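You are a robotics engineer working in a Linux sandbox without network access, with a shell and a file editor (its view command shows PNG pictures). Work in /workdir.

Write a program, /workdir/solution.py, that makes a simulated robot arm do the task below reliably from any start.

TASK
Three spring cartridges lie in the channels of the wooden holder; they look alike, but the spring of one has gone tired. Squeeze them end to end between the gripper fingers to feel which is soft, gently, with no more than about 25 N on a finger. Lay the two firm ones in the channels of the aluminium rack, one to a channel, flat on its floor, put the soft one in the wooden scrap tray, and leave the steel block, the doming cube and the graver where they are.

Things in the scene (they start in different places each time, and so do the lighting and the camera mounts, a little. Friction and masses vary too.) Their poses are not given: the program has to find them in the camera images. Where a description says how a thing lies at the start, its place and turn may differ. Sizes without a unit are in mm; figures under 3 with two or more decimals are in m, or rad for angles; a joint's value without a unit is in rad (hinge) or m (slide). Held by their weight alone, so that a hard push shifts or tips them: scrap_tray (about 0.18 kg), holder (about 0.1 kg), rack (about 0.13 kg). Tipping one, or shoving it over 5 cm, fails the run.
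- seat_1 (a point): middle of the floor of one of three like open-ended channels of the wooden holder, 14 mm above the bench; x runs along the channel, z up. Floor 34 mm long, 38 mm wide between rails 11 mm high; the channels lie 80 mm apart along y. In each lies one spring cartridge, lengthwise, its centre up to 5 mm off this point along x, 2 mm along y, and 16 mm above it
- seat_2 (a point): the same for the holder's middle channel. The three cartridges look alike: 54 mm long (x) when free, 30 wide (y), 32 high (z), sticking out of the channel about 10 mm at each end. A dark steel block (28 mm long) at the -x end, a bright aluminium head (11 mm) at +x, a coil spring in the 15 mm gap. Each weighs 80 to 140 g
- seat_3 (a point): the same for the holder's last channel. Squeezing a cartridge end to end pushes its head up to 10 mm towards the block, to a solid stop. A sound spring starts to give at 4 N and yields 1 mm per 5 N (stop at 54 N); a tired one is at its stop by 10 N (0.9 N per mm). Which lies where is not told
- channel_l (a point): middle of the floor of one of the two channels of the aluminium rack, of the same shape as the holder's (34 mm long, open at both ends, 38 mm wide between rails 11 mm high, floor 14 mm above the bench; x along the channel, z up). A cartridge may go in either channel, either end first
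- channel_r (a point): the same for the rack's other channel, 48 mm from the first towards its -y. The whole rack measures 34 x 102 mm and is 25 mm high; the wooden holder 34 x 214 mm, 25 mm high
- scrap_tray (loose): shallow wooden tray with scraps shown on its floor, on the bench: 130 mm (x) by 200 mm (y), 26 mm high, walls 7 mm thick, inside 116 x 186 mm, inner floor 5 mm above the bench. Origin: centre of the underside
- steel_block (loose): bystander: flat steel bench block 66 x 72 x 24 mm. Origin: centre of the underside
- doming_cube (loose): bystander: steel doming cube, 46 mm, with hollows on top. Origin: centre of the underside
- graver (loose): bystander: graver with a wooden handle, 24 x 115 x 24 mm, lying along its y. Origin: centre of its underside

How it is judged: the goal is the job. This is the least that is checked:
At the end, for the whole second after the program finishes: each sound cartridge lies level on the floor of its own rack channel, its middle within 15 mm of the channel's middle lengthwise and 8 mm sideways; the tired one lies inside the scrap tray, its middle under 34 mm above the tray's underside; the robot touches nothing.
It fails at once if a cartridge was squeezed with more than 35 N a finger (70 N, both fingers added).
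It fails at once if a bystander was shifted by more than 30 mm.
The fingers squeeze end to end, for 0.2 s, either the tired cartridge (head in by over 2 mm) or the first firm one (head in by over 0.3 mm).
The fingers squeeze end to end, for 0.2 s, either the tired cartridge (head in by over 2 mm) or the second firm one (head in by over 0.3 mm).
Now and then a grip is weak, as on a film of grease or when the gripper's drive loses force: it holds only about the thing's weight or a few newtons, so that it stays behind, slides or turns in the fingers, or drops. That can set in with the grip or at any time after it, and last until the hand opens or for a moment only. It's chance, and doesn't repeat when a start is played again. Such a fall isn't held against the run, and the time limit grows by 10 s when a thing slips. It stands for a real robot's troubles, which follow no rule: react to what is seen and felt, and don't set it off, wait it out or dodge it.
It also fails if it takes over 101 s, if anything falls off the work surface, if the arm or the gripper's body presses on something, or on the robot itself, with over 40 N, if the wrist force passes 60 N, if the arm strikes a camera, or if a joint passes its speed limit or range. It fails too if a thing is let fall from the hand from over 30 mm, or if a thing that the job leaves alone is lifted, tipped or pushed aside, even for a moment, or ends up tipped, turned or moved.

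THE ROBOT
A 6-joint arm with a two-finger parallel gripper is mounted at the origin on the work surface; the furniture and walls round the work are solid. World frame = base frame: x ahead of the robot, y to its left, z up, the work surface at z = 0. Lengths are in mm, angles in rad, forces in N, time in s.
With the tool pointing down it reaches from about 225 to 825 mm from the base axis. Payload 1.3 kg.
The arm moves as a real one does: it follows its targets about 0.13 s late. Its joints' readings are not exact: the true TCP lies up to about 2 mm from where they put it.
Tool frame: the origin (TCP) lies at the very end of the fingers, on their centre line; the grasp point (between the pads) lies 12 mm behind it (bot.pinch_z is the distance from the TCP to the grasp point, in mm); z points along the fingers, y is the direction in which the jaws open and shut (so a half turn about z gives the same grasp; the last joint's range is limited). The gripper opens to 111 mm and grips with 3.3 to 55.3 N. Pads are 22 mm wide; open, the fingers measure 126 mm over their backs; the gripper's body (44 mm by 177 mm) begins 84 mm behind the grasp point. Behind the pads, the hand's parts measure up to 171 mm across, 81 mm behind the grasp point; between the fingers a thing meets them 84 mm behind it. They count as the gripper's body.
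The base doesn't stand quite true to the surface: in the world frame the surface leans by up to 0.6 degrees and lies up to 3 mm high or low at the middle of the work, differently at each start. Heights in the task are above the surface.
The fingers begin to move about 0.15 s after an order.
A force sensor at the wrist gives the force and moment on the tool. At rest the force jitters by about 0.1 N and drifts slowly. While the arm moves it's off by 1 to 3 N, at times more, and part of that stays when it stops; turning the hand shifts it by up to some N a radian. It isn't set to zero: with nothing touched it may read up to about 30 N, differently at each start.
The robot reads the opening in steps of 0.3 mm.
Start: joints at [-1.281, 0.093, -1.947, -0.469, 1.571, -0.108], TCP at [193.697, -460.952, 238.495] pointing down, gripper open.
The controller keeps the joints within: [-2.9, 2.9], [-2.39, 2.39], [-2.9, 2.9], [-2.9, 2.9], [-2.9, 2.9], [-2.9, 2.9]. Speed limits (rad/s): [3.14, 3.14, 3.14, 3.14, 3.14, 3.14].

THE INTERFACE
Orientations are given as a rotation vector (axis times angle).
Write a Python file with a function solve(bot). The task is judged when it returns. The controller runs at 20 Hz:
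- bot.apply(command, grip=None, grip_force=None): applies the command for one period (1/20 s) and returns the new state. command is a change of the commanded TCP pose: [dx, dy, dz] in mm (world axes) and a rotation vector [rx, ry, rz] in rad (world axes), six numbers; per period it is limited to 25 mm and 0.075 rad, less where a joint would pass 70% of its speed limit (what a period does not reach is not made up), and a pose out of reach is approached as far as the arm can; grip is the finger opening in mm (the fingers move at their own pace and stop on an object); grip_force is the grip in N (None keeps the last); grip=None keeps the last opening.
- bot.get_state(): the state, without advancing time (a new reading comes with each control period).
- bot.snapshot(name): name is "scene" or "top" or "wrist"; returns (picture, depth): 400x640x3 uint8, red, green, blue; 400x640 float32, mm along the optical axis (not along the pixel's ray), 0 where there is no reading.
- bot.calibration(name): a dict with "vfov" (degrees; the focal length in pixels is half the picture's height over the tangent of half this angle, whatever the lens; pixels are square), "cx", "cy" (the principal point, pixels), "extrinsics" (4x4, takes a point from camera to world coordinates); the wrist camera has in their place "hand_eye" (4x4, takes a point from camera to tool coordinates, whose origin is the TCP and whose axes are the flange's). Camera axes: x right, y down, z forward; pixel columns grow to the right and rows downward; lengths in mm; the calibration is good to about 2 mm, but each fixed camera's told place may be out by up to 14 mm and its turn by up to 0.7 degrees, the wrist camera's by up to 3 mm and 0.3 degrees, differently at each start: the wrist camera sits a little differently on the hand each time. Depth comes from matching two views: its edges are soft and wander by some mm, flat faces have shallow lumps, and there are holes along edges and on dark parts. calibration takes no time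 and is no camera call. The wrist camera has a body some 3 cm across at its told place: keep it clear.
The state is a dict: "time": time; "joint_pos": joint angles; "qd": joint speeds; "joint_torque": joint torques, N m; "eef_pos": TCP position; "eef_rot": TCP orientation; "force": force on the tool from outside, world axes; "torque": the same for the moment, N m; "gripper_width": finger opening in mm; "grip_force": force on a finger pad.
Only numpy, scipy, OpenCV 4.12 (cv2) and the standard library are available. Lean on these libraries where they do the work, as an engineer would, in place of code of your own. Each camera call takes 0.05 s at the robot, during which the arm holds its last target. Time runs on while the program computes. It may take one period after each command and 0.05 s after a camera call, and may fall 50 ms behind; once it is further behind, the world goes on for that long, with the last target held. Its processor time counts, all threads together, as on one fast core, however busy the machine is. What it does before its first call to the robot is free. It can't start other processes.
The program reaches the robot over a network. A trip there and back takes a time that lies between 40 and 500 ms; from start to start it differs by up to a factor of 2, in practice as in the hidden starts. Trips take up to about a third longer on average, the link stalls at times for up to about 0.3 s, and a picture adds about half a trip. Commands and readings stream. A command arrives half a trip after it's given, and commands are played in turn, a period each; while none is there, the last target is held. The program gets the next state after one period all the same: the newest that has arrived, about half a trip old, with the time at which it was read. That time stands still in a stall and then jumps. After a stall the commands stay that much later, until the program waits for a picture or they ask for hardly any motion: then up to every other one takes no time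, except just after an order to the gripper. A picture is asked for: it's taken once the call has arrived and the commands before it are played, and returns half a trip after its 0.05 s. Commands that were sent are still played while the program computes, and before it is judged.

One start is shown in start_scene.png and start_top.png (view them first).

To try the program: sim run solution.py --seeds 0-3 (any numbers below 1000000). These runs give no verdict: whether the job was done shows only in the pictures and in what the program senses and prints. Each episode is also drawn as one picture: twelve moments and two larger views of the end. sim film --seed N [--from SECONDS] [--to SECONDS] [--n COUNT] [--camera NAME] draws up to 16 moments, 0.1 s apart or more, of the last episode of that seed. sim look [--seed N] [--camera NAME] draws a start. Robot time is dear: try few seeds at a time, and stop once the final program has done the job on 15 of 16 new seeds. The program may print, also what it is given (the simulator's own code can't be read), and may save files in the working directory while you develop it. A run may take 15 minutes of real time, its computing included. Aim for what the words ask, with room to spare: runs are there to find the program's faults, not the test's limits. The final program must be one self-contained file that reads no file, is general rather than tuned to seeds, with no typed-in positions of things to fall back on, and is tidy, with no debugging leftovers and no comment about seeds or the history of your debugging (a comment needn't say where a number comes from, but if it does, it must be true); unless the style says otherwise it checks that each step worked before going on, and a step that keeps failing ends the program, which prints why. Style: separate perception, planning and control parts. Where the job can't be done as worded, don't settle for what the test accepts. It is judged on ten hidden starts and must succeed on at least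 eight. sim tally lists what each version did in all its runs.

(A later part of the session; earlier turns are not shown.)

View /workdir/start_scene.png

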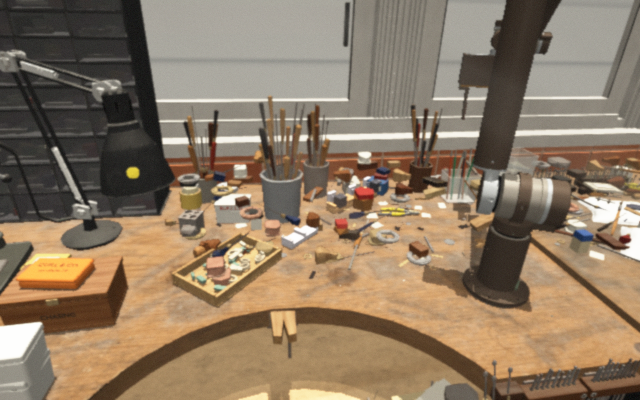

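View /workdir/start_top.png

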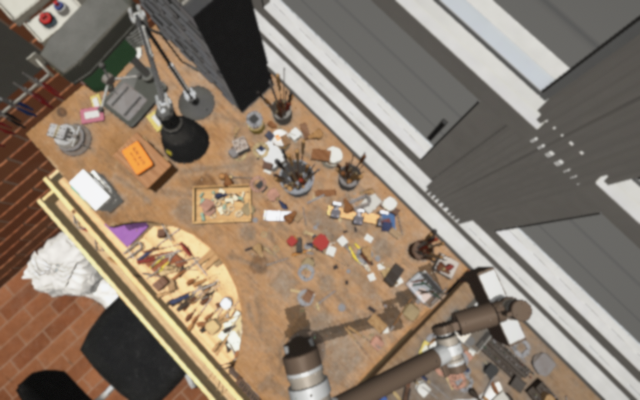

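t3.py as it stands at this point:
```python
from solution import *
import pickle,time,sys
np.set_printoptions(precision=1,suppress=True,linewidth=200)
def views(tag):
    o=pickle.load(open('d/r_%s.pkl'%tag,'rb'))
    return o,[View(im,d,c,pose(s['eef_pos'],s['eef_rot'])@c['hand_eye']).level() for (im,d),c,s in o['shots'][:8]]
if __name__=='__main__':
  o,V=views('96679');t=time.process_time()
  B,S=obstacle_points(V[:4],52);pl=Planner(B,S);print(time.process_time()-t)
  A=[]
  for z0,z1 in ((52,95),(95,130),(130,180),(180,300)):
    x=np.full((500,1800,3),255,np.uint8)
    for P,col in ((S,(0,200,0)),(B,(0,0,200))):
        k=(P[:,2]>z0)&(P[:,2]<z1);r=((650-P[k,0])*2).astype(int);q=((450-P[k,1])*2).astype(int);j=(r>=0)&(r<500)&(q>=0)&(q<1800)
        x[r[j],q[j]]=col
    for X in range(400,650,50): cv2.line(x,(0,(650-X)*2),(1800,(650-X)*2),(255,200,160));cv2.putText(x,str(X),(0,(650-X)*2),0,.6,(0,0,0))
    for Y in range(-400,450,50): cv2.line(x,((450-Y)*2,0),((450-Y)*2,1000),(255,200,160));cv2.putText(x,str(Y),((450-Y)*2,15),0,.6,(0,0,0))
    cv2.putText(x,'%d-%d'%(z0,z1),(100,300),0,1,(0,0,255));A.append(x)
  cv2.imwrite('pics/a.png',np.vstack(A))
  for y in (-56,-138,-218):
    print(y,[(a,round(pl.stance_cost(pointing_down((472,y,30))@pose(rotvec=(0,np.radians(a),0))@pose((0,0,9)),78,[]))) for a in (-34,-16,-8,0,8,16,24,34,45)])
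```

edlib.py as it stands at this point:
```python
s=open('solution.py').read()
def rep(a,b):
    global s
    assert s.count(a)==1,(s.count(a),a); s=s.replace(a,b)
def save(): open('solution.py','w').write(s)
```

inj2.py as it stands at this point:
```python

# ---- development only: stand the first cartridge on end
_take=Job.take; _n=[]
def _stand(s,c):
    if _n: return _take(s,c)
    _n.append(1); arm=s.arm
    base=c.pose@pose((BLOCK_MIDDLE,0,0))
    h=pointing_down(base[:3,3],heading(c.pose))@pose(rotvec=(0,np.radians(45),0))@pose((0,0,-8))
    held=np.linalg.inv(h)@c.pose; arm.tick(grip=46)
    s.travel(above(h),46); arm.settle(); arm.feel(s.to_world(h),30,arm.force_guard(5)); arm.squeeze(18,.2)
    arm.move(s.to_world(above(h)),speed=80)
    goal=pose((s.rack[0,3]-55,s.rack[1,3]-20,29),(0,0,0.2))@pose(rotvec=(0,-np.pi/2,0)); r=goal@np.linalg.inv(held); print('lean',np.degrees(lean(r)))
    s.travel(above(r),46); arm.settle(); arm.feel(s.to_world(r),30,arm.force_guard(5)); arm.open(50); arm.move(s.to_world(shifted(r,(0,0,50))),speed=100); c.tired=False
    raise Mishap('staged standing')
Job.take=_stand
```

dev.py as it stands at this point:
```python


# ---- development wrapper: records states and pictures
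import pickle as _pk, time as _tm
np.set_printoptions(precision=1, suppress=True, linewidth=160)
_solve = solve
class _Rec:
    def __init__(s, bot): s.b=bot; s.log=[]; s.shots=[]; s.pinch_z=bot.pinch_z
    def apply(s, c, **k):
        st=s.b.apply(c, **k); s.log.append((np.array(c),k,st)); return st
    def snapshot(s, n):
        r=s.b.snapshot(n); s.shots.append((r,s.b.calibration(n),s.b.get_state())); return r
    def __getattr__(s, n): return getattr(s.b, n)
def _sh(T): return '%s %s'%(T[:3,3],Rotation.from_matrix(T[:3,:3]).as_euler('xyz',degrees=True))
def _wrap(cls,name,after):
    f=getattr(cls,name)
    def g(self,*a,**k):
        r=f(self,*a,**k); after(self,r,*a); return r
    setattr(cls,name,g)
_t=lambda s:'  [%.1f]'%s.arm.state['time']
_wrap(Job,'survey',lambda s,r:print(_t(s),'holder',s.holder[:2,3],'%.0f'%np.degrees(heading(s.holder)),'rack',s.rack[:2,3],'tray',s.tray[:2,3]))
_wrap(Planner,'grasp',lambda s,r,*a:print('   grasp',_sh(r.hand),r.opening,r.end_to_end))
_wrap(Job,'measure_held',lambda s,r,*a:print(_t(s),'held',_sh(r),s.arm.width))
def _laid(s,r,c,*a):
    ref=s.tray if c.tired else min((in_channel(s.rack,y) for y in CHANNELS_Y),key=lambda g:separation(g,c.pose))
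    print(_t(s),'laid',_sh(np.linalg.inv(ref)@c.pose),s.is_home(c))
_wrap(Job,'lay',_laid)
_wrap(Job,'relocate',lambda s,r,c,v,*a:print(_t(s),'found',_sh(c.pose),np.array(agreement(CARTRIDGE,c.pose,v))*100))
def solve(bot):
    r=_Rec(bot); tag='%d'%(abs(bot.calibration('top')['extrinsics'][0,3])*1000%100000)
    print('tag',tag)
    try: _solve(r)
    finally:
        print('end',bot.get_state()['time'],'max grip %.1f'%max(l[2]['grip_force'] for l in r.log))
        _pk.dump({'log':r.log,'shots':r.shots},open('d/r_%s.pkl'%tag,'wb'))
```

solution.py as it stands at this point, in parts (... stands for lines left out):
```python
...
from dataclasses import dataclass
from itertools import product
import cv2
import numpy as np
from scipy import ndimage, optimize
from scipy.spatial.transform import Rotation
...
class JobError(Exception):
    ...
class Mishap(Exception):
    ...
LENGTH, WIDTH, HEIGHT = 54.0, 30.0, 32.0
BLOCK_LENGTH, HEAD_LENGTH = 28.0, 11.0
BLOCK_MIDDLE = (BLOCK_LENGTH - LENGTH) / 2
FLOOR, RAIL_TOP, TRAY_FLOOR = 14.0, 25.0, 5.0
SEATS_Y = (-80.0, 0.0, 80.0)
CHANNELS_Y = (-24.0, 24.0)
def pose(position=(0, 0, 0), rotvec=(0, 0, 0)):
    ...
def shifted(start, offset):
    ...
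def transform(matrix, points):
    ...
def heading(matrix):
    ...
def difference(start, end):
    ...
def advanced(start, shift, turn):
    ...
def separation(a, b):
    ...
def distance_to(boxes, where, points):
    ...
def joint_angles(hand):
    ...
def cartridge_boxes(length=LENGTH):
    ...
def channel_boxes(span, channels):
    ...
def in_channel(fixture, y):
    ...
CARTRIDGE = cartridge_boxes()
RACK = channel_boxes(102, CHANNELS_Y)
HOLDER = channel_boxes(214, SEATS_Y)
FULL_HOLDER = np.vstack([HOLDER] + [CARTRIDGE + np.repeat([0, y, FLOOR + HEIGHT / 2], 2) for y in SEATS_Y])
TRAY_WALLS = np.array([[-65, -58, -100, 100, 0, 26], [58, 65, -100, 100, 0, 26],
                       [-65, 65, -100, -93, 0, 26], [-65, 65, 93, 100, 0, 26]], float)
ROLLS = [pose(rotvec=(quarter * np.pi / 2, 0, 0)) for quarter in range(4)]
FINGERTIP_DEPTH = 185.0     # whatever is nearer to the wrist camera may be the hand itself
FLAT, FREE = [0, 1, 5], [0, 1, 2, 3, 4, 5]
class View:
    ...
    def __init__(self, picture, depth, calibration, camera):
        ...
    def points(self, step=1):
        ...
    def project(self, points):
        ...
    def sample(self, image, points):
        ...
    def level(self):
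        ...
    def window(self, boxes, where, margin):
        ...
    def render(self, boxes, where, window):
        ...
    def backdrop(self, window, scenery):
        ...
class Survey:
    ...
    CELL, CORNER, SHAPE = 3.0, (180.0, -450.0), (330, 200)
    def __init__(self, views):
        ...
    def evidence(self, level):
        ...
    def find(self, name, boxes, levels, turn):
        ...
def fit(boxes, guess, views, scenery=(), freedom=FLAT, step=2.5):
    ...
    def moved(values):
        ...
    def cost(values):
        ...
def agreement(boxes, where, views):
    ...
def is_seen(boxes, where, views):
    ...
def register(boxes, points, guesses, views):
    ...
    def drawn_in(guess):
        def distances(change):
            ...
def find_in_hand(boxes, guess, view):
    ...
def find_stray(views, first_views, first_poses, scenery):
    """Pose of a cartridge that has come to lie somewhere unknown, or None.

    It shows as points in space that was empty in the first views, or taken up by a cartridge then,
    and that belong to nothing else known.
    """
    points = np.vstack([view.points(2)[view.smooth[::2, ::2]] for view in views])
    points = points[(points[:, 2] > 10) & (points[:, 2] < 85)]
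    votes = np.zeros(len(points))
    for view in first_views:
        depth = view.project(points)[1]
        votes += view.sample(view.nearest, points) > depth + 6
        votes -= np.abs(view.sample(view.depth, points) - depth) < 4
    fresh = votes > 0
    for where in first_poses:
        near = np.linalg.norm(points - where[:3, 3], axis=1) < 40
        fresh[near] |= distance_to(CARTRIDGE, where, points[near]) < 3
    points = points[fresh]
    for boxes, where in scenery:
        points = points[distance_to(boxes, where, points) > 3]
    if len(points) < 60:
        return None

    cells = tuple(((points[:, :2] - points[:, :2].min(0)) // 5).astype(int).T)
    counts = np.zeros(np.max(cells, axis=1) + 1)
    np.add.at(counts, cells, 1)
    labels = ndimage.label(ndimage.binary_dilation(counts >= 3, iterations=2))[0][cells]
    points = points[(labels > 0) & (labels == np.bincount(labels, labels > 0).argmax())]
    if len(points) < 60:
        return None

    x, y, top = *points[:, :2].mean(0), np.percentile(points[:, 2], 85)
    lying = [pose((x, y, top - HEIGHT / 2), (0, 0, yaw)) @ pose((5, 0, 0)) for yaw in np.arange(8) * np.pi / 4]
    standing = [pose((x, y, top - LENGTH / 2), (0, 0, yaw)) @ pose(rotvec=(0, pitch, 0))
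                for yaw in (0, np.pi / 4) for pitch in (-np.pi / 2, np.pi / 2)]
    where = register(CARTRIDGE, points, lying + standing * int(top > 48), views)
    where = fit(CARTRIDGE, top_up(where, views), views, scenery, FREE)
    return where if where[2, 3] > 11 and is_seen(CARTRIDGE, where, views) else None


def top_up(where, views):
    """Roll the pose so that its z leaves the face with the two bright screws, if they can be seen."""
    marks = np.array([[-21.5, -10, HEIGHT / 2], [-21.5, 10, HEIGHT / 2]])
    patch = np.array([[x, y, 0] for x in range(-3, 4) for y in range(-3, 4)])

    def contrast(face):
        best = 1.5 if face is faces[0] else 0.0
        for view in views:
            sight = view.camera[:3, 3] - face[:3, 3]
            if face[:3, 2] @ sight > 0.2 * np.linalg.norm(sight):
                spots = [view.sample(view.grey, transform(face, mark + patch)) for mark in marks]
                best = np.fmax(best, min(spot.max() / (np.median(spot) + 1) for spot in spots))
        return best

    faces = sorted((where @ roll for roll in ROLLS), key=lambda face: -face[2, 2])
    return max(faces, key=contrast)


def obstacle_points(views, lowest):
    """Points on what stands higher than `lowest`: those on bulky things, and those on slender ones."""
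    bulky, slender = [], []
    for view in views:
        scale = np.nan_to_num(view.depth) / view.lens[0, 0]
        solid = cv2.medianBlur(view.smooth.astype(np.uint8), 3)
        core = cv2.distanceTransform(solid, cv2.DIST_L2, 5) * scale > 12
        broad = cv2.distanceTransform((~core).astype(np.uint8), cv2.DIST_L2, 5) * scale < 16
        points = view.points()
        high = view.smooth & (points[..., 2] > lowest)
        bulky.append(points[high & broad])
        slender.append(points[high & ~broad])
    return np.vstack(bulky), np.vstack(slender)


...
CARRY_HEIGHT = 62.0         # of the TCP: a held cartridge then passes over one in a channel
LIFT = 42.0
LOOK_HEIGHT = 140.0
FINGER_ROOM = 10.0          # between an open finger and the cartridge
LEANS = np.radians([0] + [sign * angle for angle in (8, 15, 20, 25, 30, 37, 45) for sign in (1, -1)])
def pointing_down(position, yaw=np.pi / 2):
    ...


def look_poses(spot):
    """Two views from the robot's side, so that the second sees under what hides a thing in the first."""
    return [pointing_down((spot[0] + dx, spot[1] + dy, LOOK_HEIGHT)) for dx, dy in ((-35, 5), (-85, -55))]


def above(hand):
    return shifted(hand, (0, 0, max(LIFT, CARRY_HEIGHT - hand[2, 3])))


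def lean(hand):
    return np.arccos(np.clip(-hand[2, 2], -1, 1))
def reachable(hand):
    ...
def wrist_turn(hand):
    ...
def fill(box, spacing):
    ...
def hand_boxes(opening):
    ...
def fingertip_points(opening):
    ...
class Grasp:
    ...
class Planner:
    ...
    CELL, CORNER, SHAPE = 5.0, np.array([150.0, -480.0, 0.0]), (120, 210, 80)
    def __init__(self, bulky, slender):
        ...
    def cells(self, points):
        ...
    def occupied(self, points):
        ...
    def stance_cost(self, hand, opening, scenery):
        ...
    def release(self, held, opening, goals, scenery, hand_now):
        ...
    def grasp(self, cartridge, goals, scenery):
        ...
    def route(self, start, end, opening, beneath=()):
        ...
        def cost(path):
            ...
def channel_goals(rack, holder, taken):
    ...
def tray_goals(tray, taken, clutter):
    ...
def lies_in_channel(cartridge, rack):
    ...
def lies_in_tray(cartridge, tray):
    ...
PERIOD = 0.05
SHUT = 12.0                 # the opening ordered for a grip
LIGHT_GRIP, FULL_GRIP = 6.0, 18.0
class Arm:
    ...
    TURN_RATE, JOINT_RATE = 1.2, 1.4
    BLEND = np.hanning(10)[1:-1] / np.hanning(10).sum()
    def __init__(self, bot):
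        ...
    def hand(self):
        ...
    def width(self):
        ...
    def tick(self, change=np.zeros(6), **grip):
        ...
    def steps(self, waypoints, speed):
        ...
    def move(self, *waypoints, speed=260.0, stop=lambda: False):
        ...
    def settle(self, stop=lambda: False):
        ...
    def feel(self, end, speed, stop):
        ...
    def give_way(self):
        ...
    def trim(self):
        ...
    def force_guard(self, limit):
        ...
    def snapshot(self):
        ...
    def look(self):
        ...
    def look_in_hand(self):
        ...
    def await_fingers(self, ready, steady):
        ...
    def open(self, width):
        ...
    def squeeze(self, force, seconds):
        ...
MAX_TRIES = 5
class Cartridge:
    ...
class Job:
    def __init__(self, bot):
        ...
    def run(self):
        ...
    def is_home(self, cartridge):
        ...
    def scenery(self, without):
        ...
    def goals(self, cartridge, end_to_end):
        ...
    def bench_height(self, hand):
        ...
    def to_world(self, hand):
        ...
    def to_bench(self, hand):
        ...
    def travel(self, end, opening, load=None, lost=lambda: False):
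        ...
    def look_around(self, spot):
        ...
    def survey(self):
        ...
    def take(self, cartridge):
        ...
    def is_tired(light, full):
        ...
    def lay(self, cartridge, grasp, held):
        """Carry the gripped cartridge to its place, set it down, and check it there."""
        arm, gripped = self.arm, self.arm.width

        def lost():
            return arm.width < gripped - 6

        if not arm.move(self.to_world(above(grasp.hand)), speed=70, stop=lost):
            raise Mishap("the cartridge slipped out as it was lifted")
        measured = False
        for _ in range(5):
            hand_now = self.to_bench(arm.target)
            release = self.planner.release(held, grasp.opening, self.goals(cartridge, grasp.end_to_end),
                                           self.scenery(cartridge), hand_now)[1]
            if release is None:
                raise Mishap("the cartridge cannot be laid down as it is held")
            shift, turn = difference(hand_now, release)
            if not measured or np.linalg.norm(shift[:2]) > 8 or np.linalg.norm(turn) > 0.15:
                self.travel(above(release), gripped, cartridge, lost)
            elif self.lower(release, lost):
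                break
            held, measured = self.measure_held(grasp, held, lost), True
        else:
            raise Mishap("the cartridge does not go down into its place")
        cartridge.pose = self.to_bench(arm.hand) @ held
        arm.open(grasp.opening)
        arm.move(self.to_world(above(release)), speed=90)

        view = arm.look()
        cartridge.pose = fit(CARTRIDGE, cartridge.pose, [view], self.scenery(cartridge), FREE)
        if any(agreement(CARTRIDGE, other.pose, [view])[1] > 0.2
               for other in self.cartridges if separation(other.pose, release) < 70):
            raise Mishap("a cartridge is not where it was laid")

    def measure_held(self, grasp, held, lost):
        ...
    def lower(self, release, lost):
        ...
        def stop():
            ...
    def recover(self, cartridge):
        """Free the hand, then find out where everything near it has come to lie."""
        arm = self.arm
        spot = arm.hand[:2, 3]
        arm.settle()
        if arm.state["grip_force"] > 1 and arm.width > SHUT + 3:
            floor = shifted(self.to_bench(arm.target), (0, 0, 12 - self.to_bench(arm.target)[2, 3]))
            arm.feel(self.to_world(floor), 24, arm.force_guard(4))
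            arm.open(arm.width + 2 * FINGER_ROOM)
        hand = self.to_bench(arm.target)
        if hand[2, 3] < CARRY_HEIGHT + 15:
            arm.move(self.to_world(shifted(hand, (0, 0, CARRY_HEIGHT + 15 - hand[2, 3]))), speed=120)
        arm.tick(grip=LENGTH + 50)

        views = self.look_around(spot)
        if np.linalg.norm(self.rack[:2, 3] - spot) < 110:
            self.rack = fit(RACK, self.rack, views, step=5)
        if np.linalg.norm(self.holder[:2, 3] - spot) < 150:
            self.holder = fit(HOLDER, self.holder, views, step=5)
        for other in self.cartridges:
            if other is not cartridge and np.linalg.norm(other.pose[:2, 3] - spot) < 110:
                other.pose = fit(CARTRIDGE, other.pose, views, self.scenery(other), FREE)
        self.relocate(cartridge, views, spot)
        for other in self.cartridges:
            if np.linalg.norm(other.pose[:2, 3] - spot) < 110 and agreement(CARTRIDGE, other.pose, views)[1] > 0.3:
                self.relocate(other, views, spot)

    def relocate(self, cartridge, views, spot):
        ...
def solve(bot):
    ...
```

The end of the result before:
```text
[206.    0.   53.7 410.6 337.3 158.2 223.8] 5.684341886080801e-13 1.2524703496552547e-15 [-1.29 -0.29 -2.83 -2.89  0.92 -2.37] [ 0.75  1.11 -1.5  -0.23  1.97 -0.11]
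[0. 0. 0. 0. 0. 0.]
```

```bash
cd /workdir; cat > stop1.py <<'E'

_lay2=Job.lay
def _l2(s,c,*a):
    _lay2(s,c,*a)
    if s.is_home(c): raise JobError('test over')
Job.lay=_l2
E
python3 - <<'E'
s=open('/workdir/inj2.py').read()
s=s.replace("    if _n: return _take(s,c)\n    _n.append(1); arm=s.arm","    _n.append(1); arm=s.arm\n    if len(_n)!=2: return _take(s,c)")
a=s.index("    h=pointing_down");b=s.index("    held=")
s=s[:a]+"    h=pointing_down(base[:3,3]+(0,0,3),heading(c.pose))@pose(rotvec=(0,np.radians(-45),0))\n"+s[b:]
s=s.replace("pose((s.rack[0,3]-55,s.rack[1,3]-20,29),(0,0,0.2))","pose((c.pose[0,3],c.pose[1,3],29),(0,0,heading(c.pose)))").replace("print('lean',np.degrees(lean(r)))","print('lean',np.degrees(lean(r)),reachable(h),reachable(r)); assert reachable(r) and reachable(h)")
open('/workdir/inj2.py','w').write(s)
E
python3 - <<'E'
from solution import *
c=pose((400,130,16),(0,0,1.4));h=pointing_down((400,118,19),1.4)@pose(rotvec=(0,np.radians(-45),0));r=pose((400,130,29),(0,0,1.4))@pose(rotvec=(0,-np.pi/2,0))@np.linalg.inv(c)@h
print(lean(r),reachable(h),reachable(r),r[:3,3],joint_angles(h),joint_angles(r))
E
(cat solution.py dev.py; echo "PLAN={0:('rack',(-70,0,40),(-55,0,0))}"; cat inj.py stop1.py) > run.py; sim run run.py --seeds 4
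```

```text
0.7853981633974484 True True [401.50002747 126.69698485  17.17460324] [ 0.46446477  0.54449968 -2.11745938 -0.55561941  0.96530987 -0.76456287] [-0.22133499  0.71454122 -2.59134406 -1.68461472  2.3549185  -1.64220806]
seed 4: ran (43.56 s, 1.11 s of it while the program computed)
  peaks (forces smoothed over 0.04 s; joint_speed as a share of its limit): {'wrist_N': 3.77, 'joint_speed': 0.41}
  printed:
    tag 97263
      [15.2] holder [ 451.3 -139.3] -2 rack [459.1 137.4] tray [471.8 319.7]
       grasp [453.3 -57.4  21. ] [180.    0.   87.3] 74.0 True
    firm: 53.5 mm at 6 N, 51.0 mm at 18 N
       STAGED [389.4 144.7  40. ] [-55.    0.   -5.9]
    26.2 s: staged loss
      [29.5] found [388.  165.5  14.2] [ 1.4  0.6 -3.5] [94.7  1.2]
       grasp [387.9 165.5   5.2] [-179.4    0.    86.5] 74.0 True
    firm: 53.5 mm at 6 N, 51.0 mm at 18 N
      [37.8] held [-0.6  0.6 -9.5] [178.4   0.8  91. ] 51.019
      [42.1] laid [ 2.6  1.2 -1.6] [-0.7  0.1  1.2] True
    stopped: test over
    end 42.15 max grip 18.3
seed 4 drawn, picture: /workdir/pics/film_28_4.png
1 run
```

```bash
cd /workdir; cat > t5.py <<'E'
from t3 import *
o=pickle.load(open('d/r_97263.pkl','rb'));A=[]
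c0=pose((388,165.5,15),(0,0,-0.06))
for k in (8,9,10):
    (im,d),c,s=o['shots'][k];v=View(im,d,c,pose(s['eef_pos'],s['eef_rot'])@c['hand_eye']).level()
    u,w=v.project(c0[:3,3])[0].astype(int) if k<10 else (320,260)
    A.append(cv2.resize(im[w-60:w+60,u-60:u+60,::-1],None,fx=5,fy=5,interpolation=0))
cv2.imwrite('pics/a.png',np.hstack(A))
E
python3 t5.py; (cat solution.py dev.py; echo "PLAN={0:('rack',(-55,-10,36),(0,0,80))}"; cat inj.py inj2.py stop1.py) > run.py; sim run run.py --seeds 8
```

View /workdir/pics/a.png

```text
seed 8: ran (77.4 s, 2.92 s of it while the program computed)
  peaks (forces smoothed over 0.04 s; joint_speed as a share of its limit): {'wrist_N': 2.62, 'joint_speed': 0.48}
  printed:
    tag 69818
      [15.8] holder [ 411.5 -141.3] -7 rack [453.6 138.3] tray [476.6 349.1]
       grasp [417.5 -62.5  21. ] [180.    0.   83.6] 74.0 True
    firm: 53.5 mm at 6 N, 51.0 mm at 18 N
       STAGED [398.2 130.7  36. ] [ 0.   0.  77.4]
    27.2 s: staged loss
      [31.0] found [402.7 124.8  15.8] [-1.3  1.3 82.3] [92.7  1.7]
    lean 46.2891104548964 True True
    42.4 s: staged standing
      [46.7] found [402.2 128.1  27. ] [-173.4  -89.1  166.9] [87.6  6.8]
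       grasp [402.6 130.2  11.9] [178.7 -45.   84.3] 44.0 False
      [56.8] held [  8.   -0.6 -13.3] [89.1 44.4  0.6] 30.048000000000002
      [61.4] laid [  6.3 238.5  -8.2] [-90.7   0.5 158. ] False
       grasp [474.  405.7  15.4] [179.3 -45.   66. ] 74.0 True
    firm: 53.5 mm at 6 N, 51.0 mm at 18 N
      [71.5] held [ 0.8 -1.2 -7.9] [134.1   0.4 -89.9] 51.019
      [76.0] laid [-0.7 -0.3 -1.4] [   0.    -0.8 -179.1] True
    stopped: test over
    end 75.9583 max grip 20.1
seed 8 drawn, picture: /workdir/pics/film_29_8.png
1 run
```

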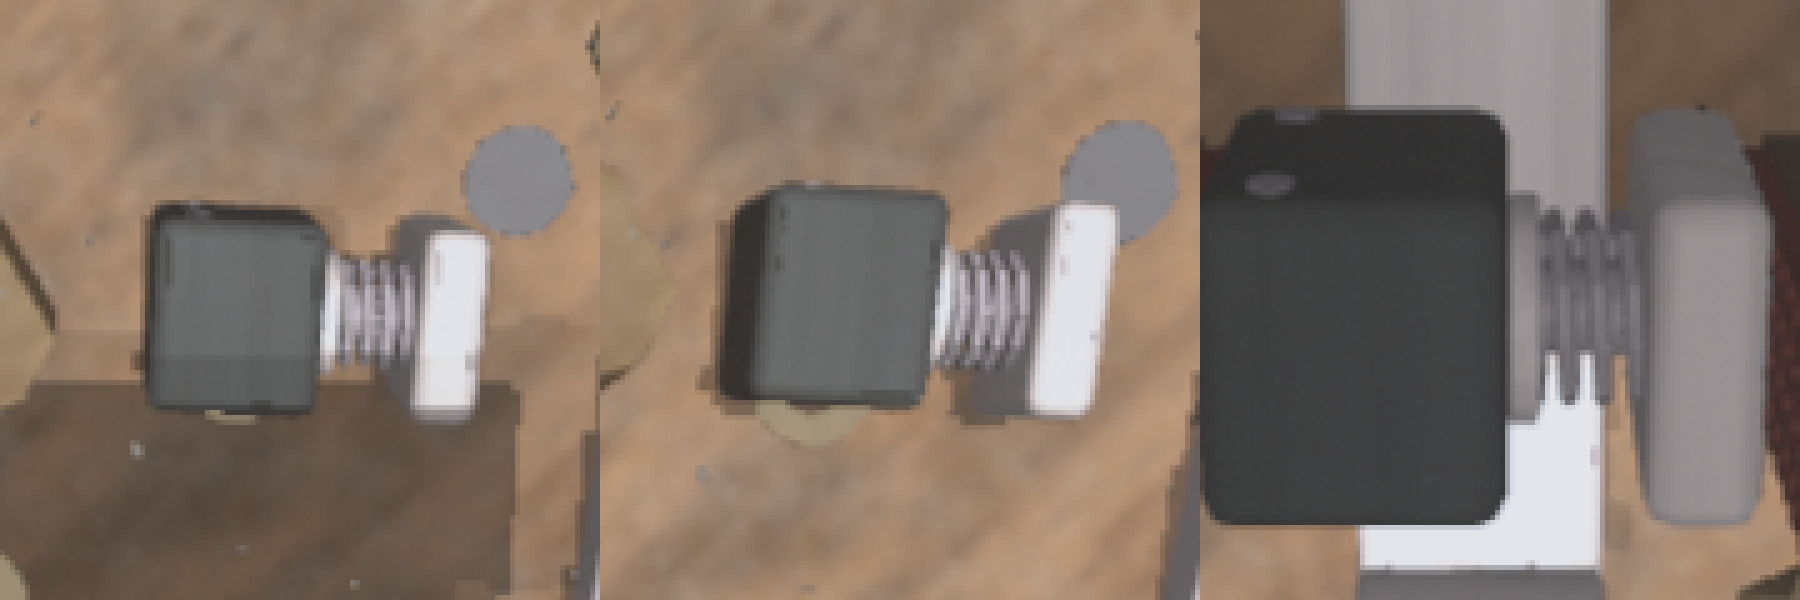

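```bash
cd /workdir; cat > ed6.py <<'E'
from edlib import *
import edlib
a=edlib.s.index("def top_up(");b=edlib.s.index("def obstacle_points")
rep(edlib.s[a:b],'''def top_up(where, views):
    """Roll the pose so that its z leaves the top face, which has two bright screws near the block's end.

    If no face shows them, the top is taken to be the highest of the faces that cannot be seen.
    """
    across = np.r_[-12:-6, 7:13]
    screws, plain = (np.array([(x, y, HEIGHT / 2) for y in across for x in row]) for row in ((-23, -21.5, -20), (-13,) * 3))

    def verdict(face):
        contrasts = []
        for view in views:
            sight, spots = view.camera[:3, 3] - face[:3, 3], transform(face, screws)
            uncovered = ~(view.sample(view.depth, spots) < view.project(spots)[1] - 10)
            if face[:3, 2] @ sight > 0.2 * np.linalg.norm(sight) and uncovered.mean() > 0.7:
                contrasts.append(np.max(view.sample(view.grey, spots) / (view.sample(view.grey, transform(face, plain)) + 1)))
        return np.sign(np.nan_to_num(max(contrasts, default=np.nan) - 1.4)), face[2, 2]

    return max((where @ roll for roll in ROLLS), key=verdict)


''')
rep('''    where = fit(CARTRIDGE, top_up(where, views), views, scenery, FREE)
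''','''    where = top_up(fit(CARTRIDGE, where, views, scenery, FREE), views)
''')
rep('''self.scenery(cartridge), FREE)
        if any(''','''self.scenery(cartridge), FREE)
        if not grasp.end_to_end:
            cartridge.pose = top_up(cartridge.pose, [view])
        if any(''')
save()
E
python3 ed6.py; cat > t5.py <<'E'
from t3 import *
def sh(T): return '%s %s'%(T[:3,3],Rotation.from_matrix(T[:3,:3]).as_euler('xyz',degrees=True))
def W(o,k):
    (im,d),c,s=o['shots'][k];return View(im,d,c,pose(s['eef_pos'],s['eef_rot'])@c['hand_eye']).level()
for tag,ks,c in (('97263',(8,9),pose((388,165.5,15),(0,0,-.06))),('69818',(8,9),pose((402.7,124.8,16),(0,0,1.43))),('69818',(10,11),pose((402.2,128.1,27),(0,0,np.radians(-6.5)))@pose(rotvec=(0,-np.pi/2,0))),('79704',(8,9),pose((364.7,72.9,16),(0,0,.8))),('80387',(6,7),pose((432,-73,30),(0,0,.1))),('96679',(6,7),pose((467.6,-138,30),(0,0,0)))):
    o=pickle.load(open('d/r_%s.pkl'%tag,'rb'));V=[W(o,k) for k in ks];c=fit(CARTRIDGE,c,V,(),FREE);print(tag,sh(c),'->',sh(top_up(c,V)))
E
python3 t5.py; (cat solution.py dev.py; echo "PLAN={0:('rack',(-70,0,40),(55,0,0))}"; cat inj.py stop1.py) > run.py; sim run run.py --seeds 4
```

```text
97263 [387.9 165.2  14.2] [-0.8  0.6 -3.4] -> [387.9 165.2  14.2] [89.2  0.6 -3.4]
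69818 [402.7 124.8  15.8] [-1.8  1.2 82.8] -> [402.7 124.8  15.8] [-1.8  1.2 82.8]
69818 [402.2 128.2  27. ] [-140.   -89.3  133.2] -> [402.2 128.2  27. ] [130.  -89.3 133.2]
79704 [364.7  72.9  16.1] [-1.7  1.7 46.2] -> [364.7  72.9  16.1] [-1.7  1.7 46.2]
80387 [432.1 -73.3  30.3] [ 0.3 -0.1  6.4] -> [432.1 -73.3  30.3] [ 0.3 -0.1  6.4]
96679 [ 467.6 -138.    30.3] [ 0.2 -0.5 -1.3] -> [ 467.6 -138.    30.3] [ 0.2 -0.5 -1.3]
seed 4: ran (44.66 s, 1.37 s of it while the program computed)
  peaks (forces smoothed over 0.04 s; joint_speed as a share of its limit): {'wrist_N': 5.69, 'joint_speed': 0.39}
  printed:
    tag 97263
      [15.2] holder [ 451.3 -138.8] -2 rack [459.  137.4] tray [471.8 319.7]
       grasp [453.3 -57.2  21. ] [180.    0.   87.1] 74.0 True
    firm: 53.5 mm at 6 N, 51.0 mm at 18 N
       STAGED [389.4 144.8  40. ] [55.   0.  -6.1]
    26.1 s: staged loss
      [29.6] found [381.4 137.2  14.2] [90.6  0.5 -5.5] [93.3  0.9]
       grasp [381.6 139.3  12.1] [-179.3  -45.    84. ] 74.0 True
    firm: 53.8 mm at 6 N, 51.0 mm at 18 N
      [39.0] held [ 2.3  0.8 -4.7] [-135.6    0.3   90.6] 51.019
      [43.2] laid [ 2.  -0.   0.1] [ 1.2 -0.2 -0.5] True
    stopped: test over
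    end 43.2333 max grip 18.0
seed 4 drawn, picture: /workdir/pics/film_30_4.png
1 run
```

```bash
cd /workdir; cat > ed7.py <<'E'
from edlib import *
rep('''def above(hand):''','''def side_look_pose(cartridge, camera_offset):
    """A view of that side face of a rolled cartridge which can be seen without reaching beyond it."""
    normal = max(((cartridge @ roll)[:2, 2] for roll in ROLLS), key=lambda n: n[1] - n[0])
    x, y = cartridge[:2, 3] + np.clip(150 * normal, (-150, -55), (0, 150))
    return pointing_down((x, y - camera_offset, LOOK_HEIGHT))


def above(hand):''')
rep('''        self.relocate(cartridge, views, spot)
        for other''','''        self.relocate(cartridge, views, spot)
        if not cartridge.tired and cartridge.pose[2, 2] < 0.7:
            self.travel(side_look_pose(cartridge.pose, arm.calibration["hand_eye"][0, 3]), arm.width)
            cartridge.pose = top_up(cartridge.pose, views + [arm.look()])
        for other''')
save()
E
python3 ed7.py; sed -n '/^# Planning/,$p' solution.py; awk 'length>120{print FILENAME": "FNR}' solution.py
```

```text
# Planning
# --------------------------------------------------------------------------------------------------

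CARRY_HEIGHT = 62.0         # of the TCP: a held cartridge then passes over one in a channel
LIFT = 42.0
LOOK_HEIGHT = 140.0
FINGER_ROOM = 10.0          # between an open finger and the cartridge
LEANS = np.radians([0] + [sign * angle for angle in (8, 15, 20, 25, 30, 37, 45) for sign in (1, -1)])


def pointing_down(position, yaw=np.pi / 2):
    return pose(position, (0, 0, yaw)) @ pose(rotvec=(np.pi, 0, 0))


def look_poses(spot):
    """Two views from the robot's side, so that the second sees under what hides a thing in the first."""
    return [pointing_down((spot[0] + dx, spot[1] + dy, LOOK_HEIGHT)) for dx, dy in ((-35, 5), (-85, -55))]


def side_look_pose(cartridge, camera_offset):
    """A view of that side face of a rolled cartridge which can be seen without reaching beyond it."""
    normal = max(((cartridge @ roll)[:2, 2] for roll in ROLLS), key=lambda n: n[1] - n[0])
    x, y = cartridge[:2, 3] + np.clip(150 * normal, (-150, -55), (0, 150))
    return pointing_down((x, y - camera_offset, LOOK_HEIGHT))


def above(hand):
    return shifted(hand, (0, 0, max(LIFT, CARRY_HEIGHT - hand[2, 3])))


def lean(hand):
    return np.arccos(np.clip(-hand[2, 2], -1, 1))


def reachable(hand):
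    if lean(hand) > np.radians(52):
        return False
    _, _, elbow, pitch, _, turn = joint_angles(hand)
    return -2.65 < elbow < -0.5 and abs(pitch) < 2.3 and abs(turn) < 2.65


def wrist_turn(hand):
    return joint_angles(hand)[5]


def fill(box, spacing):
    axes = [np.linspace(a, b, int(np.ceil((b - a) / spacing)) + 1) for a, b in zip(box[::2], box[1::2])]
    return np.stack(np.meshgrid(*axes), -1).reshape(-1, 3)


def hand_boxes(opening):
    """In the tool frame: the two fingers, their carriages, the gripper's body, the camera, the wrist."""
    a = opening / 2
    return np.array([(-11, 11, a, a + 9, -84, 0), (-11, 11, -a - 9, -a, -84, 0), (-15, 15, -a - 30, a + 30, -96, -84),
                     (-22, 22, -89, 89, -175, -96), (53, 83, -13, 17, -180, -150), (-35, 35, -35, 35, -290, -175)])


def fingertip_points(opening):
    one = fill((-11, 11, opening / 2, opening / 2 + 9, -35, 0), 6)
    return np.vstack([one, one * (1, -1, 1)])


@dataclass
class Grasp:
    hand: np.ndarray
    opening: float
    end_to_end: bool


class Planner:
    """Chooses hand poses and routes by cost, which grows as the hand comes near to things."""

    CELL, CORNER, SHAPE = 5.0, np.array([150.0, -480.0, 0.0]), (120, 210, 80)

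    def __init__(self, bulky, slender):
        """Clutter lies right up against the work and cannot always be avoided; large solids must be."""
        weights = np.float32(0.02) * self.occupied(slender)
        occupied = self.occupied(bulky)
        labels = ndimage.label(ndimage.maximum_filter(occupied, (3, 3, 1)))[0] * occupied
        self.solids = []
        for label, box in enumerate(ndimage.find_objects(labels), 1):
            part = labels[box] == label
            large = self.CELL * max(part.shape[:2]) >= 65
            weights[box][part] = 5 if large else 0.1
            if large:
                self.solids.append((np.argwhere(part) + [side.start for side in box]) * self.CELL + self.CORNER)
        self.field = ndimage.gaussian_filter(ndimage.maximum_filter(weights, 3), 1.0, truncate=2)
        self.blocked = []

    def cells(self, points):
        return tuple(np.clip(np.rint((points - self.CORNER) / self.CELL), 0, np.array(self.SHAPE) - 1).astype(int).T)

    def occupied(self, points):
        counts = np.zeros(self.SHAPE, np.int32)
        np.add.at(counts, self.cells(points), 1)
        return np.pad(counts[1:-1, 1:-1, 1:-1] >= 2, 1)

    def stance_cost(self, hand, opening, scenery):
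        """Cost of going down to this pose: the hand near solids, the fingers near known things."""
        cost = 0.0
        for solid in self.solids:
            near = solid[np.all(np.abs(transform(np.linalg.inv(hand), solid)[:, :2] - (20, 0)) < (95, 105), axis=1)]
            if len(near):
                gap = min(distance_to(hand_boxes(opening)[2:], shifted(hand, (0, 0, up)), near).min()
                          for up in (0, LIFT / 2, LIFT))
                cost += 0.6 * max(11 - gap, 0) ** 2
        tips = transform(hand, fingertip_points(opening))
        if tips[:, 2].min() < 2:
            return np.inf
        gap = min([tips[:, 2].min() - 1] + [distance_to(boxes, where, tips).min() for boxes, where in scenery
                                            if separation(where, hand) < 170])
        cost += 1.5 * np.clip(5 - gap, 0, 12) ** 2
        cost += sum(60 for other in self.blocked if np.abs(other - hand)[:3, :3].max() < 0.1
                    and separation(other, hand) < 15)
        return cost + 10 * lean(hand)

    def release(self, held, opening, goals, scenery, hand_now):
        """(cost, hand pose) for laying the cartridge, at `held` in the hand, at the best of the goals."""
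        best, turn_now = (np.inf, None), wrist_turn(hand_now)
        for (penalty, goal), flip, quarter in product(goals, (0, np.pi), range(4)):
            # The block is most of the weight, so it gets a little more of the floor than the head.
            lying = goal @ pose(rotvec=(0, 0, flip)) @ pose((2, 0, -(quarter % 2))) @ ROLLS[quarter]
            hand = lying @ np.linalg.inv(held)
            cost = penalty + 25 * (quarter > 0) + separation(hand, hand_now) / 50
            if cost < best[0] and reachable(hand):
                cost += 2 * abs(wrist_turn(hand) - turn_now) + self.stance_cost(hand, opening, scenery)
                best = min(best, (cost, hand), key=lambda entry: entry[0])
        return best

    def grasp(self, cartridge, goals, scenery):
        """The best grasp, with an eye to laying the cartridge down. End to end unless that is barred."""
        options = []
        for axis, span, side in zip((0, 0, 1, 1, 2, 2), np.repeat([LENGTH, WIDTH, HEIGHT], 2), (1, -1) * 3):
            jaw = side * cartridge[:3, axis]
            if abs(jaw[2]) > 0.65:
                continue
            across = np.cross(jaw, (0, 0, -1)) / np.hypot(*jaw[:2])
            frame = cartridge @ pose((BLOCK_MIDDLE * (axis > 0), 0, 0))
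            frame[:3, :3] = np.column_stack([across, jaw, np.cross(across, jaw)])
            for angle, (depth, shallow), (room, tight) in product(
                    LEANS, ((9, 0), (3, 3), (-3, 12)), ((FINGER_ROOM, 0), (6, 12))):
                hand = frame @ pose(rotvec=(0, angle, 0)) @ pose((0, 0, depth))
                if reachable(hand):
                    cost = shallow + tight + 70 * (axis > 0) + 2 * max(wrist_turn(hand) + 1, 0)
                    options.append((cost, Grasp(hand, span + 2 * room, axis == 0)))
        best = (np.inf, None)
        for cost, grasp in sorted(options, key=lambda entry: entry[0]):
            if cost < best[0]:
                cost += self.stance_cost(grasp.hand, grasp.opening, scenery)
            if cost < best[0]:
                held = np.linalg.inv(grasp.hand) @ cartridge
                cost += self.release(held, grasp.opening, goals[grasp.end_to_end], scenery, grasp.hand)[0]
                best = min(best, (cost, grasp), key=lambda entry: entry[0])
        if best[1] is None:
            raise JobError("a cartridge lies so that the hand cannot take it")
        return best[1]

    def route(self, start, end, opening, beneath=()):
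        """Waypoints round the obstacles.

        With a load, `beneath` holds the things it should not fall on: the route then keeps beside
        them, and low.
        """
        shift, turn = difference(start, end)
        joints = joint_angles(end) - joint_angles(start)
        yaw = joints[0] - joints[5]
        if abs(yaw) > np.pi / 2 and yaw * turn[2] < 0:
            turn *= 1 - 2 * np.pi / np.linalg.norm(turn)
        inwards = -(start + end)[:3, 3] * (1, 1, 0) / np.linalg.norm((start + end)[:2, 3])
        points = np.vstack([fill(box, 15) for box in hand_boxes(opening)[:5]])
        straight = [advanced(start, share * shift, share * turn) for share in (0.15, 0.5, 0.85)]

        def cost(path):
            total = 0.0
            for a, b in zip([start] + path, path):
                step, spin = difference(a, b)
                length = np.linalg.norm(step)
                count = int(length / 15 + np.linalg.norm(spin) / 0.2) + 1
                hands = [advanced(a, share * step, share * spin) for share in (np.arange(count) + 0.5) / count]
                total += length / 25 + self.field[self.cells(np.vstack([transform(h, points) for h in hands]))].sum()
                if beneath:
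                    track = np.array([(*hand[:2, 3], 20) for hand in hands])
                    total += length * b[2, 3] / 1000
                    total += 0.5 * sum(np.sum(distance_to(boxes, where, track) < 25) for boxes, where in beneath)
            return total

        paths = [[shifted(hand, aside * inwards + (0, 0, max(floor - hand[2, 3], 0))) for hand in straight] + [end]
                 for aside in (0, 20, 40, 60, 85, -20) for floor in (0, 85, 145)]
        return min(paths, key=cost)


def channel_goals(rack, holder, taken):
    """(penalty, pose) of the free channels; the far one is filled first, so no load passes over it."""
    channels = sorted((in_channel(rack, y) for y in CHANNELS_Y), key=lambda goal: -separation(goal, holder))
    return [(10 * rank, goal) for rank, goal in enumerate(channels)
            if all(separation(goal, other) > 30 for other in taken)]


def tray_goals(tray, taken, clutter):
    """(penalty, pose) of free places in the tray, away from the tall scraps (`clutter`) if possible."""
    goals = []
    for y, yaw in product((-50, -25, 0, 25, 50), (0, -0.5, 0.5)):
        goal = tray @ pose((0, y, TRAY_FLOOR + HEIGHT / 2), (0, 0, yaw))
        if all(separation(goal, other) > 60 for other in taken):
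            near = np.linalg.norm(clutter[:, :2] - goal[:2, 3], axis=1) < 30
            goals.append((min(near.sum() / 100, 10) + 2 * abs(yaw) + goal[1, 3] / 100, goal))
    return sorted(goals, key=lambda entry: entry[0])


def lies_in_channel(cartridge, rack):
    for y in CHANNELS_Y:
        local = np.linalg.inv(in_channel(rack, y)) @ cartridge
        level = np.abs(local[2, 1:3]).max() > np.cos(np.radians(7))
        if level and np.all(np.abs(local[:3, 3]) < (10, 5.5, 3)):
            return True
    return False


def lies_in_tray(cartridge, tray):
    return np.all(np.abs((np.linalg.inv(tray) @ cartridge)[:3, 3]) < (42, 76, 26))


# --------------------------------------------------------------------------------------------------
# Control
# --------------------------------------------------------------------------------------------------

PERIOD = 0.05
SHUT = 12.0                 # the opening ordered for a grip
LIGHT_GRIP, FULL_GRIP = 6.0, 18.0


class Arm:
    """Streams smooth motions and works the gripper. Poses are the TCP's, in the world frame."""

    TURN_RATE, JOINT_RATE = 1.2, 1.4
    BLEND = np.hanning(10)[1:-1] / np.hanning(10).sum()

    def __init__(self, bot):
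        self.bot = bot
        self.state = bot.get_state()
        self.target = self.hand
        self.calibration = bot.calibration("wrist")

    @property
    def hand(self):
        return pose(self.state["eef_pos"], self.state["eef_rot"])

    @property
    def width(self):
        return self.state["gripper_width"]

    def tick(self, change=np.zeros(6), **grip):
        self.state = self.bot.apply(change, **grip)
        self.target = advanced(self.target, change[:3], change[3:])

    def steps(self, waypoints, speed):
        """One command per period along the waypoints, with the corners rounded."""
        steps = []
        for start, end in zip([self.target, *waypoints], waypoints):
            shift, turn = difference(start, end)
            swing = np.abs(joint_angles(end) - joint_angles(start)).max()
            seconds = max(np.linalg.norm(shift) / speed, np.linalg.norm(turn) / self.TURN_RATE, swing / self.JOINT_RATE)
            count = int(seconds / PERIOD) + 1
            steps += [np.r_[shift, turn] / count] * count
        return np.apply_along_axis(np.convolve, 0, np.array(steps), self.BLEND)

    def move(self, *waypoints, speed=260.0, stop=lambda: False):
        """Move through free space. False if `stop` cut the motion short."""
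        for change in self.steps(waypoints, speed):
            self.tick(change)
            if stop():
                return False
        return True

    def settle(self, stop=lambda: False):
        """Hold until the readings show the arm at rest. False if `stop` cut the wait short."""
        for count in range(30):
            self.tick()
            if stop():
                return False
            arrived = np.linalg.norm(self.state["eef_pos"] - self.target[:3, 3]) < 2.5
            if np.abs(self.state["qd"]).max() < 0.02 and count >= (3 if arrived else 14):
                break
        return True

    def feel(self, end, speed, stop):
        """Move where contact may come, and only while readings arrive. False if `stop` tripped."""
        for change in self.steps([end], speed):
            read_at = self.state["time"]
            self.tick(change)
            for _ in range(20):
                if self.state["time"] > read_at:
                    break
                self.tick()
            if stop():
                break
        else:
            if self.settle(stop):
                return True
        self.give_way()
        return False

    def give_way(self):
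        """Take the target straight back to where the hand was last read, so that it stops pressing."""
        shift = self.state["eef_pos"] - self.target[:3, 3]
        count = int(np.linalg.norm(shift) / 10) + 1
        for _ in range(count):
            self.tick(np.r_[shift / count, 0, 0, 0])

    def trim(self):
        """At rest, correct our copy of the robot's target, which it does not report."""
        shift, turn = difference(self.target, self.hand)
        gain = 1.0 if np.linalg.norm(shift) > 4 or np.linalg.norm(turn) > 0.04 else 0.3
        self.target = advanced(self.target, gain * shift, gain * turn)

    def force_guard(self, limit):
        """A `stop` test that trips when the wrist force has changed by more than the limit."""
        zero = self.state["force"].copy()
        return lambda: np.linalg.norm(self.state["force"] - zero) > limit

    def snapshot(self):
        """A picture at rest; afterwards `state` is the one in which it was taken."""
        for _ in range(3):
            self.settle()
            picture, depth = self.bot.snapshot("wrist")
            self.state = self.bot.get_state()
            if np.abs(self.state["qd"]).max() < 0.04:
                break
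        self.trim()
        return picture, depth

    def look(self):
        return View(*self.snapshot(), self.calibration, self.hand @ self.calibration["hand_eye"]).level()

    def look_in_hand(self):
        return View(*self.snapshot(), self.calibration, self.calibration["hand_eye"])

    def await_fingers(self, ready, steady):
        """Wait until `ready` has held, with the fingers still, for `steady` seconds of readings."""
        since, width = self.state["time"], self.width
        for _ in range(36):
            self.tick()
            if not ready() or abs(self.width - width) > 0.4:
                since, width = self.state["time"], self.width
            elif self.state["time"] - since >= steady:
                return True
        return False

    def open(self, width):
        self.tick(grip=width)
        if not self.await_fingers(lambda: abs(self.width - width) < 2, 0.0):
            raise Mishap("the fingers did not open")

    def squeeze(self, force, seconds):
        """Grip with this force and return the opening."""
        self.tick(grip=SHUT, grip_force=force)
        if not self.await_fingers(lambda: self.state["grip_force"] > 0.8 * force, seconds):
            raise Mishap(f"the grip did not build up to {force:.0f} N")
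        return self.width


# --------------------------------------------------------------------------------------------------
# The job
# --------------------------------------------------------------------------------------------------

MAX_TRIES = 5


@dataclass(eq=False)
class Cartridge:
    pose: np.ndarray
    tired: bool | None = None
    tries: int = 0


class Job:
    def __init__(self, bot):
        self.arm = Arm(bot)
        self.first_views, self.first_poses, self.cartridges = [], [], []
        self.holder = self.rack = self.tray = self.planner = self.scraps = None

    def run(self):
        self.survey()
        while pending := [cartridge for cartridge in self.cartridges if not self.is_home(cartridge)]:
            cartridge = pending[0]
            cartridge.tries += 1
            if cartridge.tries > MAX_TRIES:
                raise JobError(f"a cartridge is still not in its place after {MAX_TRIES} tries")
            try:
                self.lay(cartridge, *self.take(cartridge))
            except Mishap as mishap:
                print(f"{self.arm.state['time']:.1f} s: {mishap}")
                self.recover(cartridge)
        if sum(cartridge.tired for cartridge in self.cartridges) != 1:
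            raise JobError("more than one cartridge felt tired")
        print("done: the firm cartridges lie in the rack, the tired one in the tray")

    # What is known

    def is_home(self, cartridge):
        if cartridge.tired is None:
            return False
        if cartridge.tired:
            return lies_in_tray(cartridge.pose, self.tray)
        return lies_in_channel(cartridge.pose, self.rack)

    def scenery(self, without):
        others = [(CARTRIDGE, other.pose) for other in self.cartridges if other is not without]
        return [(HOLDER, self.holder), (RACK, self.rack), (TRAY_WALLS, self.tray)] + others

    def goals(self, cartridge, end_to_end):
        """Where to lay it. A firm one that is held crosswise stops in the tray, to be taken anew."""
        taken = [other.pose for other in self.cartridges if other is not cartridge]
        channels = channel_goals(self.rack, self.holder, taken)
        if cartridge.tired or not end_to_end or (cartridge.tired is None and not channels):
            return tray_goals(self.tray, taken, self.scraps)
        if not channels:
            raise JobError("no channel of the rack is free for a firm cartridge")
        return channels

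    def bench_height(self, hand):
        view = min(self.first_views, key=lambda view: np.linalg.norm((view.camera - hand)[:3, 3]))
        return view.bench @ (*hand[:2, 3], 1)

    def to_world(self, hand):
        return shifted(hand, (0, 0, self.bench_height(hand)))

    def to_bench(self, hand):
        return shifted(hand, (0, 0, -self.bench_height(hand)))

    # Moving about

    def travel(self, end, opening, load=None, lost=lambda: False):
        """Go to a pose above the bench; `lost` tells when the load, if there is one, has slipped out."""
        arm, bumped = self.arm, self.arm.force_guard(14)
        path = self.planner.route(self.to_bench(arm.target), end, opening, self.scenery(load) if load else ())
        if arm.move(*map(self.to_world, path), speed=200 if load else 260, stop=lambda: bumped() or lost()):
            return
        if bumped():
            arm.give_way()
            raise Mishap("the hand met something on its way")
        raise Mishap("the cartridge slipped out on the way")

    def look_around(self, spot):
        views = []
        for hand in look_poses(spot):
            self.travel(hand, self.arm.width)
            views.append(self.arm.look())
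        return views

    # The steps

    def survey(self):
        """Sweep the camera over the bench, find the things, and measure rack and holder from near."""
        arm = self.arm
        x, y, z = arm.target[:3, 3]
        lead_in = [pointing_down((0.85 * x, 0.85 * y, z + 70), heading(arm.target) + 0.5),
                   pointing_down((330, -270, z + 70), heading(arm.target) + 1.7)]
        for y in (-230, -55, 120, 295):
            arm.move(*lead_in, pointing_down((380, y, 280)))
            self.first_views.append(arm.look())
            lead_in = []
        survey = Survey(list(self.first_views))
        holder = survey.find("holder", FULL_HOLDER, (RAIL_TOP, FLOOR + HEIGHT), 2 * np.pi)
        rack = survey.find("rack", RACK, (FLOOR, RAIL_TOP), np.pi)
        tray = survey.find("scrap tray", TRAY_WALLS, (TRAY_WALLS[0, 5],), np.pi)
        self.tray = fit(TRAY_WALLS, tray, [min(survey.views, key=lambda view: separation(view.camera, tray))])
        self.scraps = np.vstack(obstacle_points(survey.views, 30))
        self.planner = Planner(*obstacle_points(survey.views, 52))

        rack_views = self.look_around(rack[:2, 3])
        self.rack = fit(RACK, rack, rack_views)
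        holder_views = self.look_around(holder[:2, 3])
        self.holder = fit(HOLDER, holder, holder_views)
        self.first_views += rack_views + holder_views
        self.first_poses = [fit(CARTRIDGE, in_channel(self.holder, y), holder_views, [(HOLDER, self.holder)])
                            for y in SEATS_Y]
        self.first_poses.sort(key=lambda where: separation(where, self.rack))
        self.cartridges = [Cartridge(where) for where in self.first_poses]
        if not is_seen(RACK, self.rack, rack_views) or not is_seen(HOLDER, self.holder, holder_views):
            raise JobError("the rack or the holder does not look right from near")

    def take(self, cartridge):
        """Grip the cartridge and feel its spring. Returns the grasp and the cartridge's pose in the hand."""
        arm = self.arm
        goals = {end_to_end: self.goals(cartridge, end_to_end)[:5] for end_to_end in (True, False)}
        grasp = self.planner.grasp(cartridge.pose, goals, self.scenery(cartridge))
        arm.tick(grip=grasp.opening)
        self.travel(above(grasp.hand), grasp.opening)
        arm.settle()
        if np.linalg.norm(arm.state["eef_pos"] - arm.target[:3, 3]) > 4:
            arm.settle()
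            arm.trim()
            arm.move(self.to_world(above(grasp.hand)))
            arm.settle()
        arm.open(grasp.opening)
        if not arm.feel(self.to_world(grasp.hand), 32, arm.force_guard(5)):
            self.planner.blocked.append(grasp.hand)
            arm.move(self.to_world(above(grasp.hand)), speed=120)
            raise Mishap("the hand met something on its way down")
        try:
            light, full = arm.squeeze(LIGHT_GRIP, 0.1), arm.squeeze(FULL_GRIP, 0.3)
            if grasp.end_to_end:
                cartridge.tired = self.is_tired(light, full)
        except Mishap:
            arm.open(grasp.opening)
            arm.move(self.to_world(above(grasp.hand)), speed=120)
            raise
        return grasp, np.linalg.inv(self.to_bench(arm.hand)) @ cartridge.pose

    @staticmethod
    def is_tired(light, full):
        """Judge the spring by the openings under the light and the full grip."""
        firm_length, stop_length = LENGTH - (FULL_GRIP - 4) / 5, LENGTH - 10
        if abs(full - stop_length) < 2 and light - full > 1.2:
            print(f"tired: {light:.1f} mm at {LIGHT_GRIP:.0f} N, {full:.1f} mm at {FULL_GRIP:.0f} N")
            return True
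        if abs(full - firm_length) < 2 and light - full > 1.2:
            print(f"firm: {light:.1f} mm at {LIGHT_GRIP:.0f} N, {full:.1f} mm at {FULL_GRIP:.0f} N")
            return False
        raise Mishap(f"openings of {light:.1f} and {full:.1f} mm fit neither spring")

    def lay(self, cartridge, grasp, held):
        """Carry the gripped cartridge to its place, set it down, and check it there."""
        arm, gripped = self.arm, self.arm.width

        def lost():
            return arm.width < gripped - 6

        if not arm.move(self.to_world(above(grasp.hand)), speed=70, stop=lost):
            raise Mishap("the cartridge slipped out as it was lifted")
        measured = False
        for _ in range(5):
            hand_now = self.to_bench(arm.target)
            release = self.planner.release(held, grasp.opening, self.goals(cartridge, grasp.end_to_end),
                                           self.scenery(cartridge), hand_now)[1]
            if release is None:
                raise Mishap("the cartridge cannot be laid down as it is held")
            shift, turn = difference(hand_now, release)
            if not measured or np.linalg.norm(shift[:2]) > 8 or np.linalg.norm(turn) > 0.15:
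                self.travel(above(release), gripped, cartridge, lost)
            elif self.lower(release, lost):
                break
            held, measured = self.measure_held(grasp, held, lost), True
        else:
            raise Mishap("the cartridge does not go down into its place")
        cartridge.pose = self.to_bench(arm.hand) @ held
        arm.open(grasp.opening)
        arm.move(self.to_world(above(release)), speed=90)

        view = arm.look()
        cartridge.pose = fit(CARTRIDGE, cartridge.pose, [view], self.scenery(cartridge), FREE)
        if not grasp.end_to_end:
            cartridge.pose = top_up(cartridge.pose, [view])
        if any(agreement(CARTRIDGE, other.pose, [view])[1] > 0.2
               for other in self.cartridges if separation(other.pose, release) < 70):
            raise Mishap("a cartridge is not where it was laid")

    def measure_held(self, grasp, held, lost):
        view = self.arm.look_in_hand()
        if lost():
            raise Mishap("the cartridge slipped out of the grip")
        return find_in_hand(cartridge_boxes(self.arm.width if grasp.end_to_end else LENGTH), held, view)

    def lower(self, release, lost):
        """Go down until the cartridge rests. If it is held up on the way, go back up and return False."""
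        arm = self.arm
        touched = arm.force_guard(5)

        def stop():
            return touched() or lost()

        arm.feel(self.to_world(shifted(release, (0, 0, -1.5))), 24, stop)
        if lost():
            raise Mishap("the cartridge slipped out as it was lowered")
        if self.to_bench(arm.hand)[2, 3] < release[2, 3] + 4:
            return True
        arm.move(self.to_world(above(release)), speed=90)
        return False

    def recover(self, cartridge):
        """Free the hand, then find out where everything near it has come to lie."""
        arm = self.arm
        spot = arm.hand[:2, 3]
        arm.settle()
        if arm.state["grip_force"] > 1 and arm.width > SHUT + 3:
            floor = shifted(self.to_bench(arm.target), (0, 0, 12 - self.to_bench(arm.target)[2, 3]))
            arm.feel(self.to_world(floor), 24, arm.force_guard(4))
            arm.open(arm.width + 2 * FINGER_ROOM)
        hand = self.to_bench(arm.target)
        if hand[2, 3] < CARRY_HEIGHT + 15:
            arm.move(self.to_world(shifted(hand, (0, 0, CARRY_HEIGHT + 15 - hand[2, 3]))), speed=120)
        arm.tick(grip=LENGTH + 50)

        views = self.look_around(spot)
        if np.linalg.norm(self.rack[:2, 3] - spot) < 110:
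            self.rack = fit(RACK, self.rack, views, step=5)
        if np.linalg.norm(self.holder[:2, 3] - spot) < 150:
            self.holder = fit(HOLDER, self.holder, views, step=5)
        for other in self.cartridges:
            if other is not cartridge and np.linalg.norm(other.pose[:2, 3] - spot) < 110:
                other.pose = fit(CARTRIDGE, other.pose, views, self.scenery(other), FREE)
        self.relocate(cartridge, views, spot)
        if not cartridge.tired and cartridge.pose[2, 2] < 0.7:
            self.travel(side_look_pose(cartridge.pose, arm.calibration["hand_eye"][0, 3]), arm.width)
            cartridge.pose = top_up(cartridge.pose, views + [arm.look()])
        for other in self.cartridges:
            if np.linalg.norm(other.pose[:2, 3] - spot) < 110 and agreement(CARTRIDGE, other.pose, views)[1] > 0.3:
                self.relocate(other, views, spot)

    def relocate(self, cartridge, views, spot):
        """Find the cartridge where it was, or else in these views, or else further round the spot."""
        scenery = self.scenery(cartridge)
        where = fit(CARTRIDGE, cartridge.pose, views, scenery, FREE)
        shown, missing = agreement(CARTRIDGE, where, views)
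        if shown > 0.1 and missing < 0.05:
            cartridge.pose = where
            return
        for offset in (None, (-40, 90), (-40, -90)):
            if offset is not None:
                views = self.look_around(spot + offset)
            where = find_stray(views, self.first_views, self.first_poses, scenery)
            if where is not None:
                cartridge.pose = where
                return
        raise JobError("cannot find the cartridge that slipped")


def solve(bot):
    try:
        Job(bot).run()
    except (JobError, Mishap) as error:
        print(f"stopped: {error}")
solution.py: 390
solution.py: 398
```

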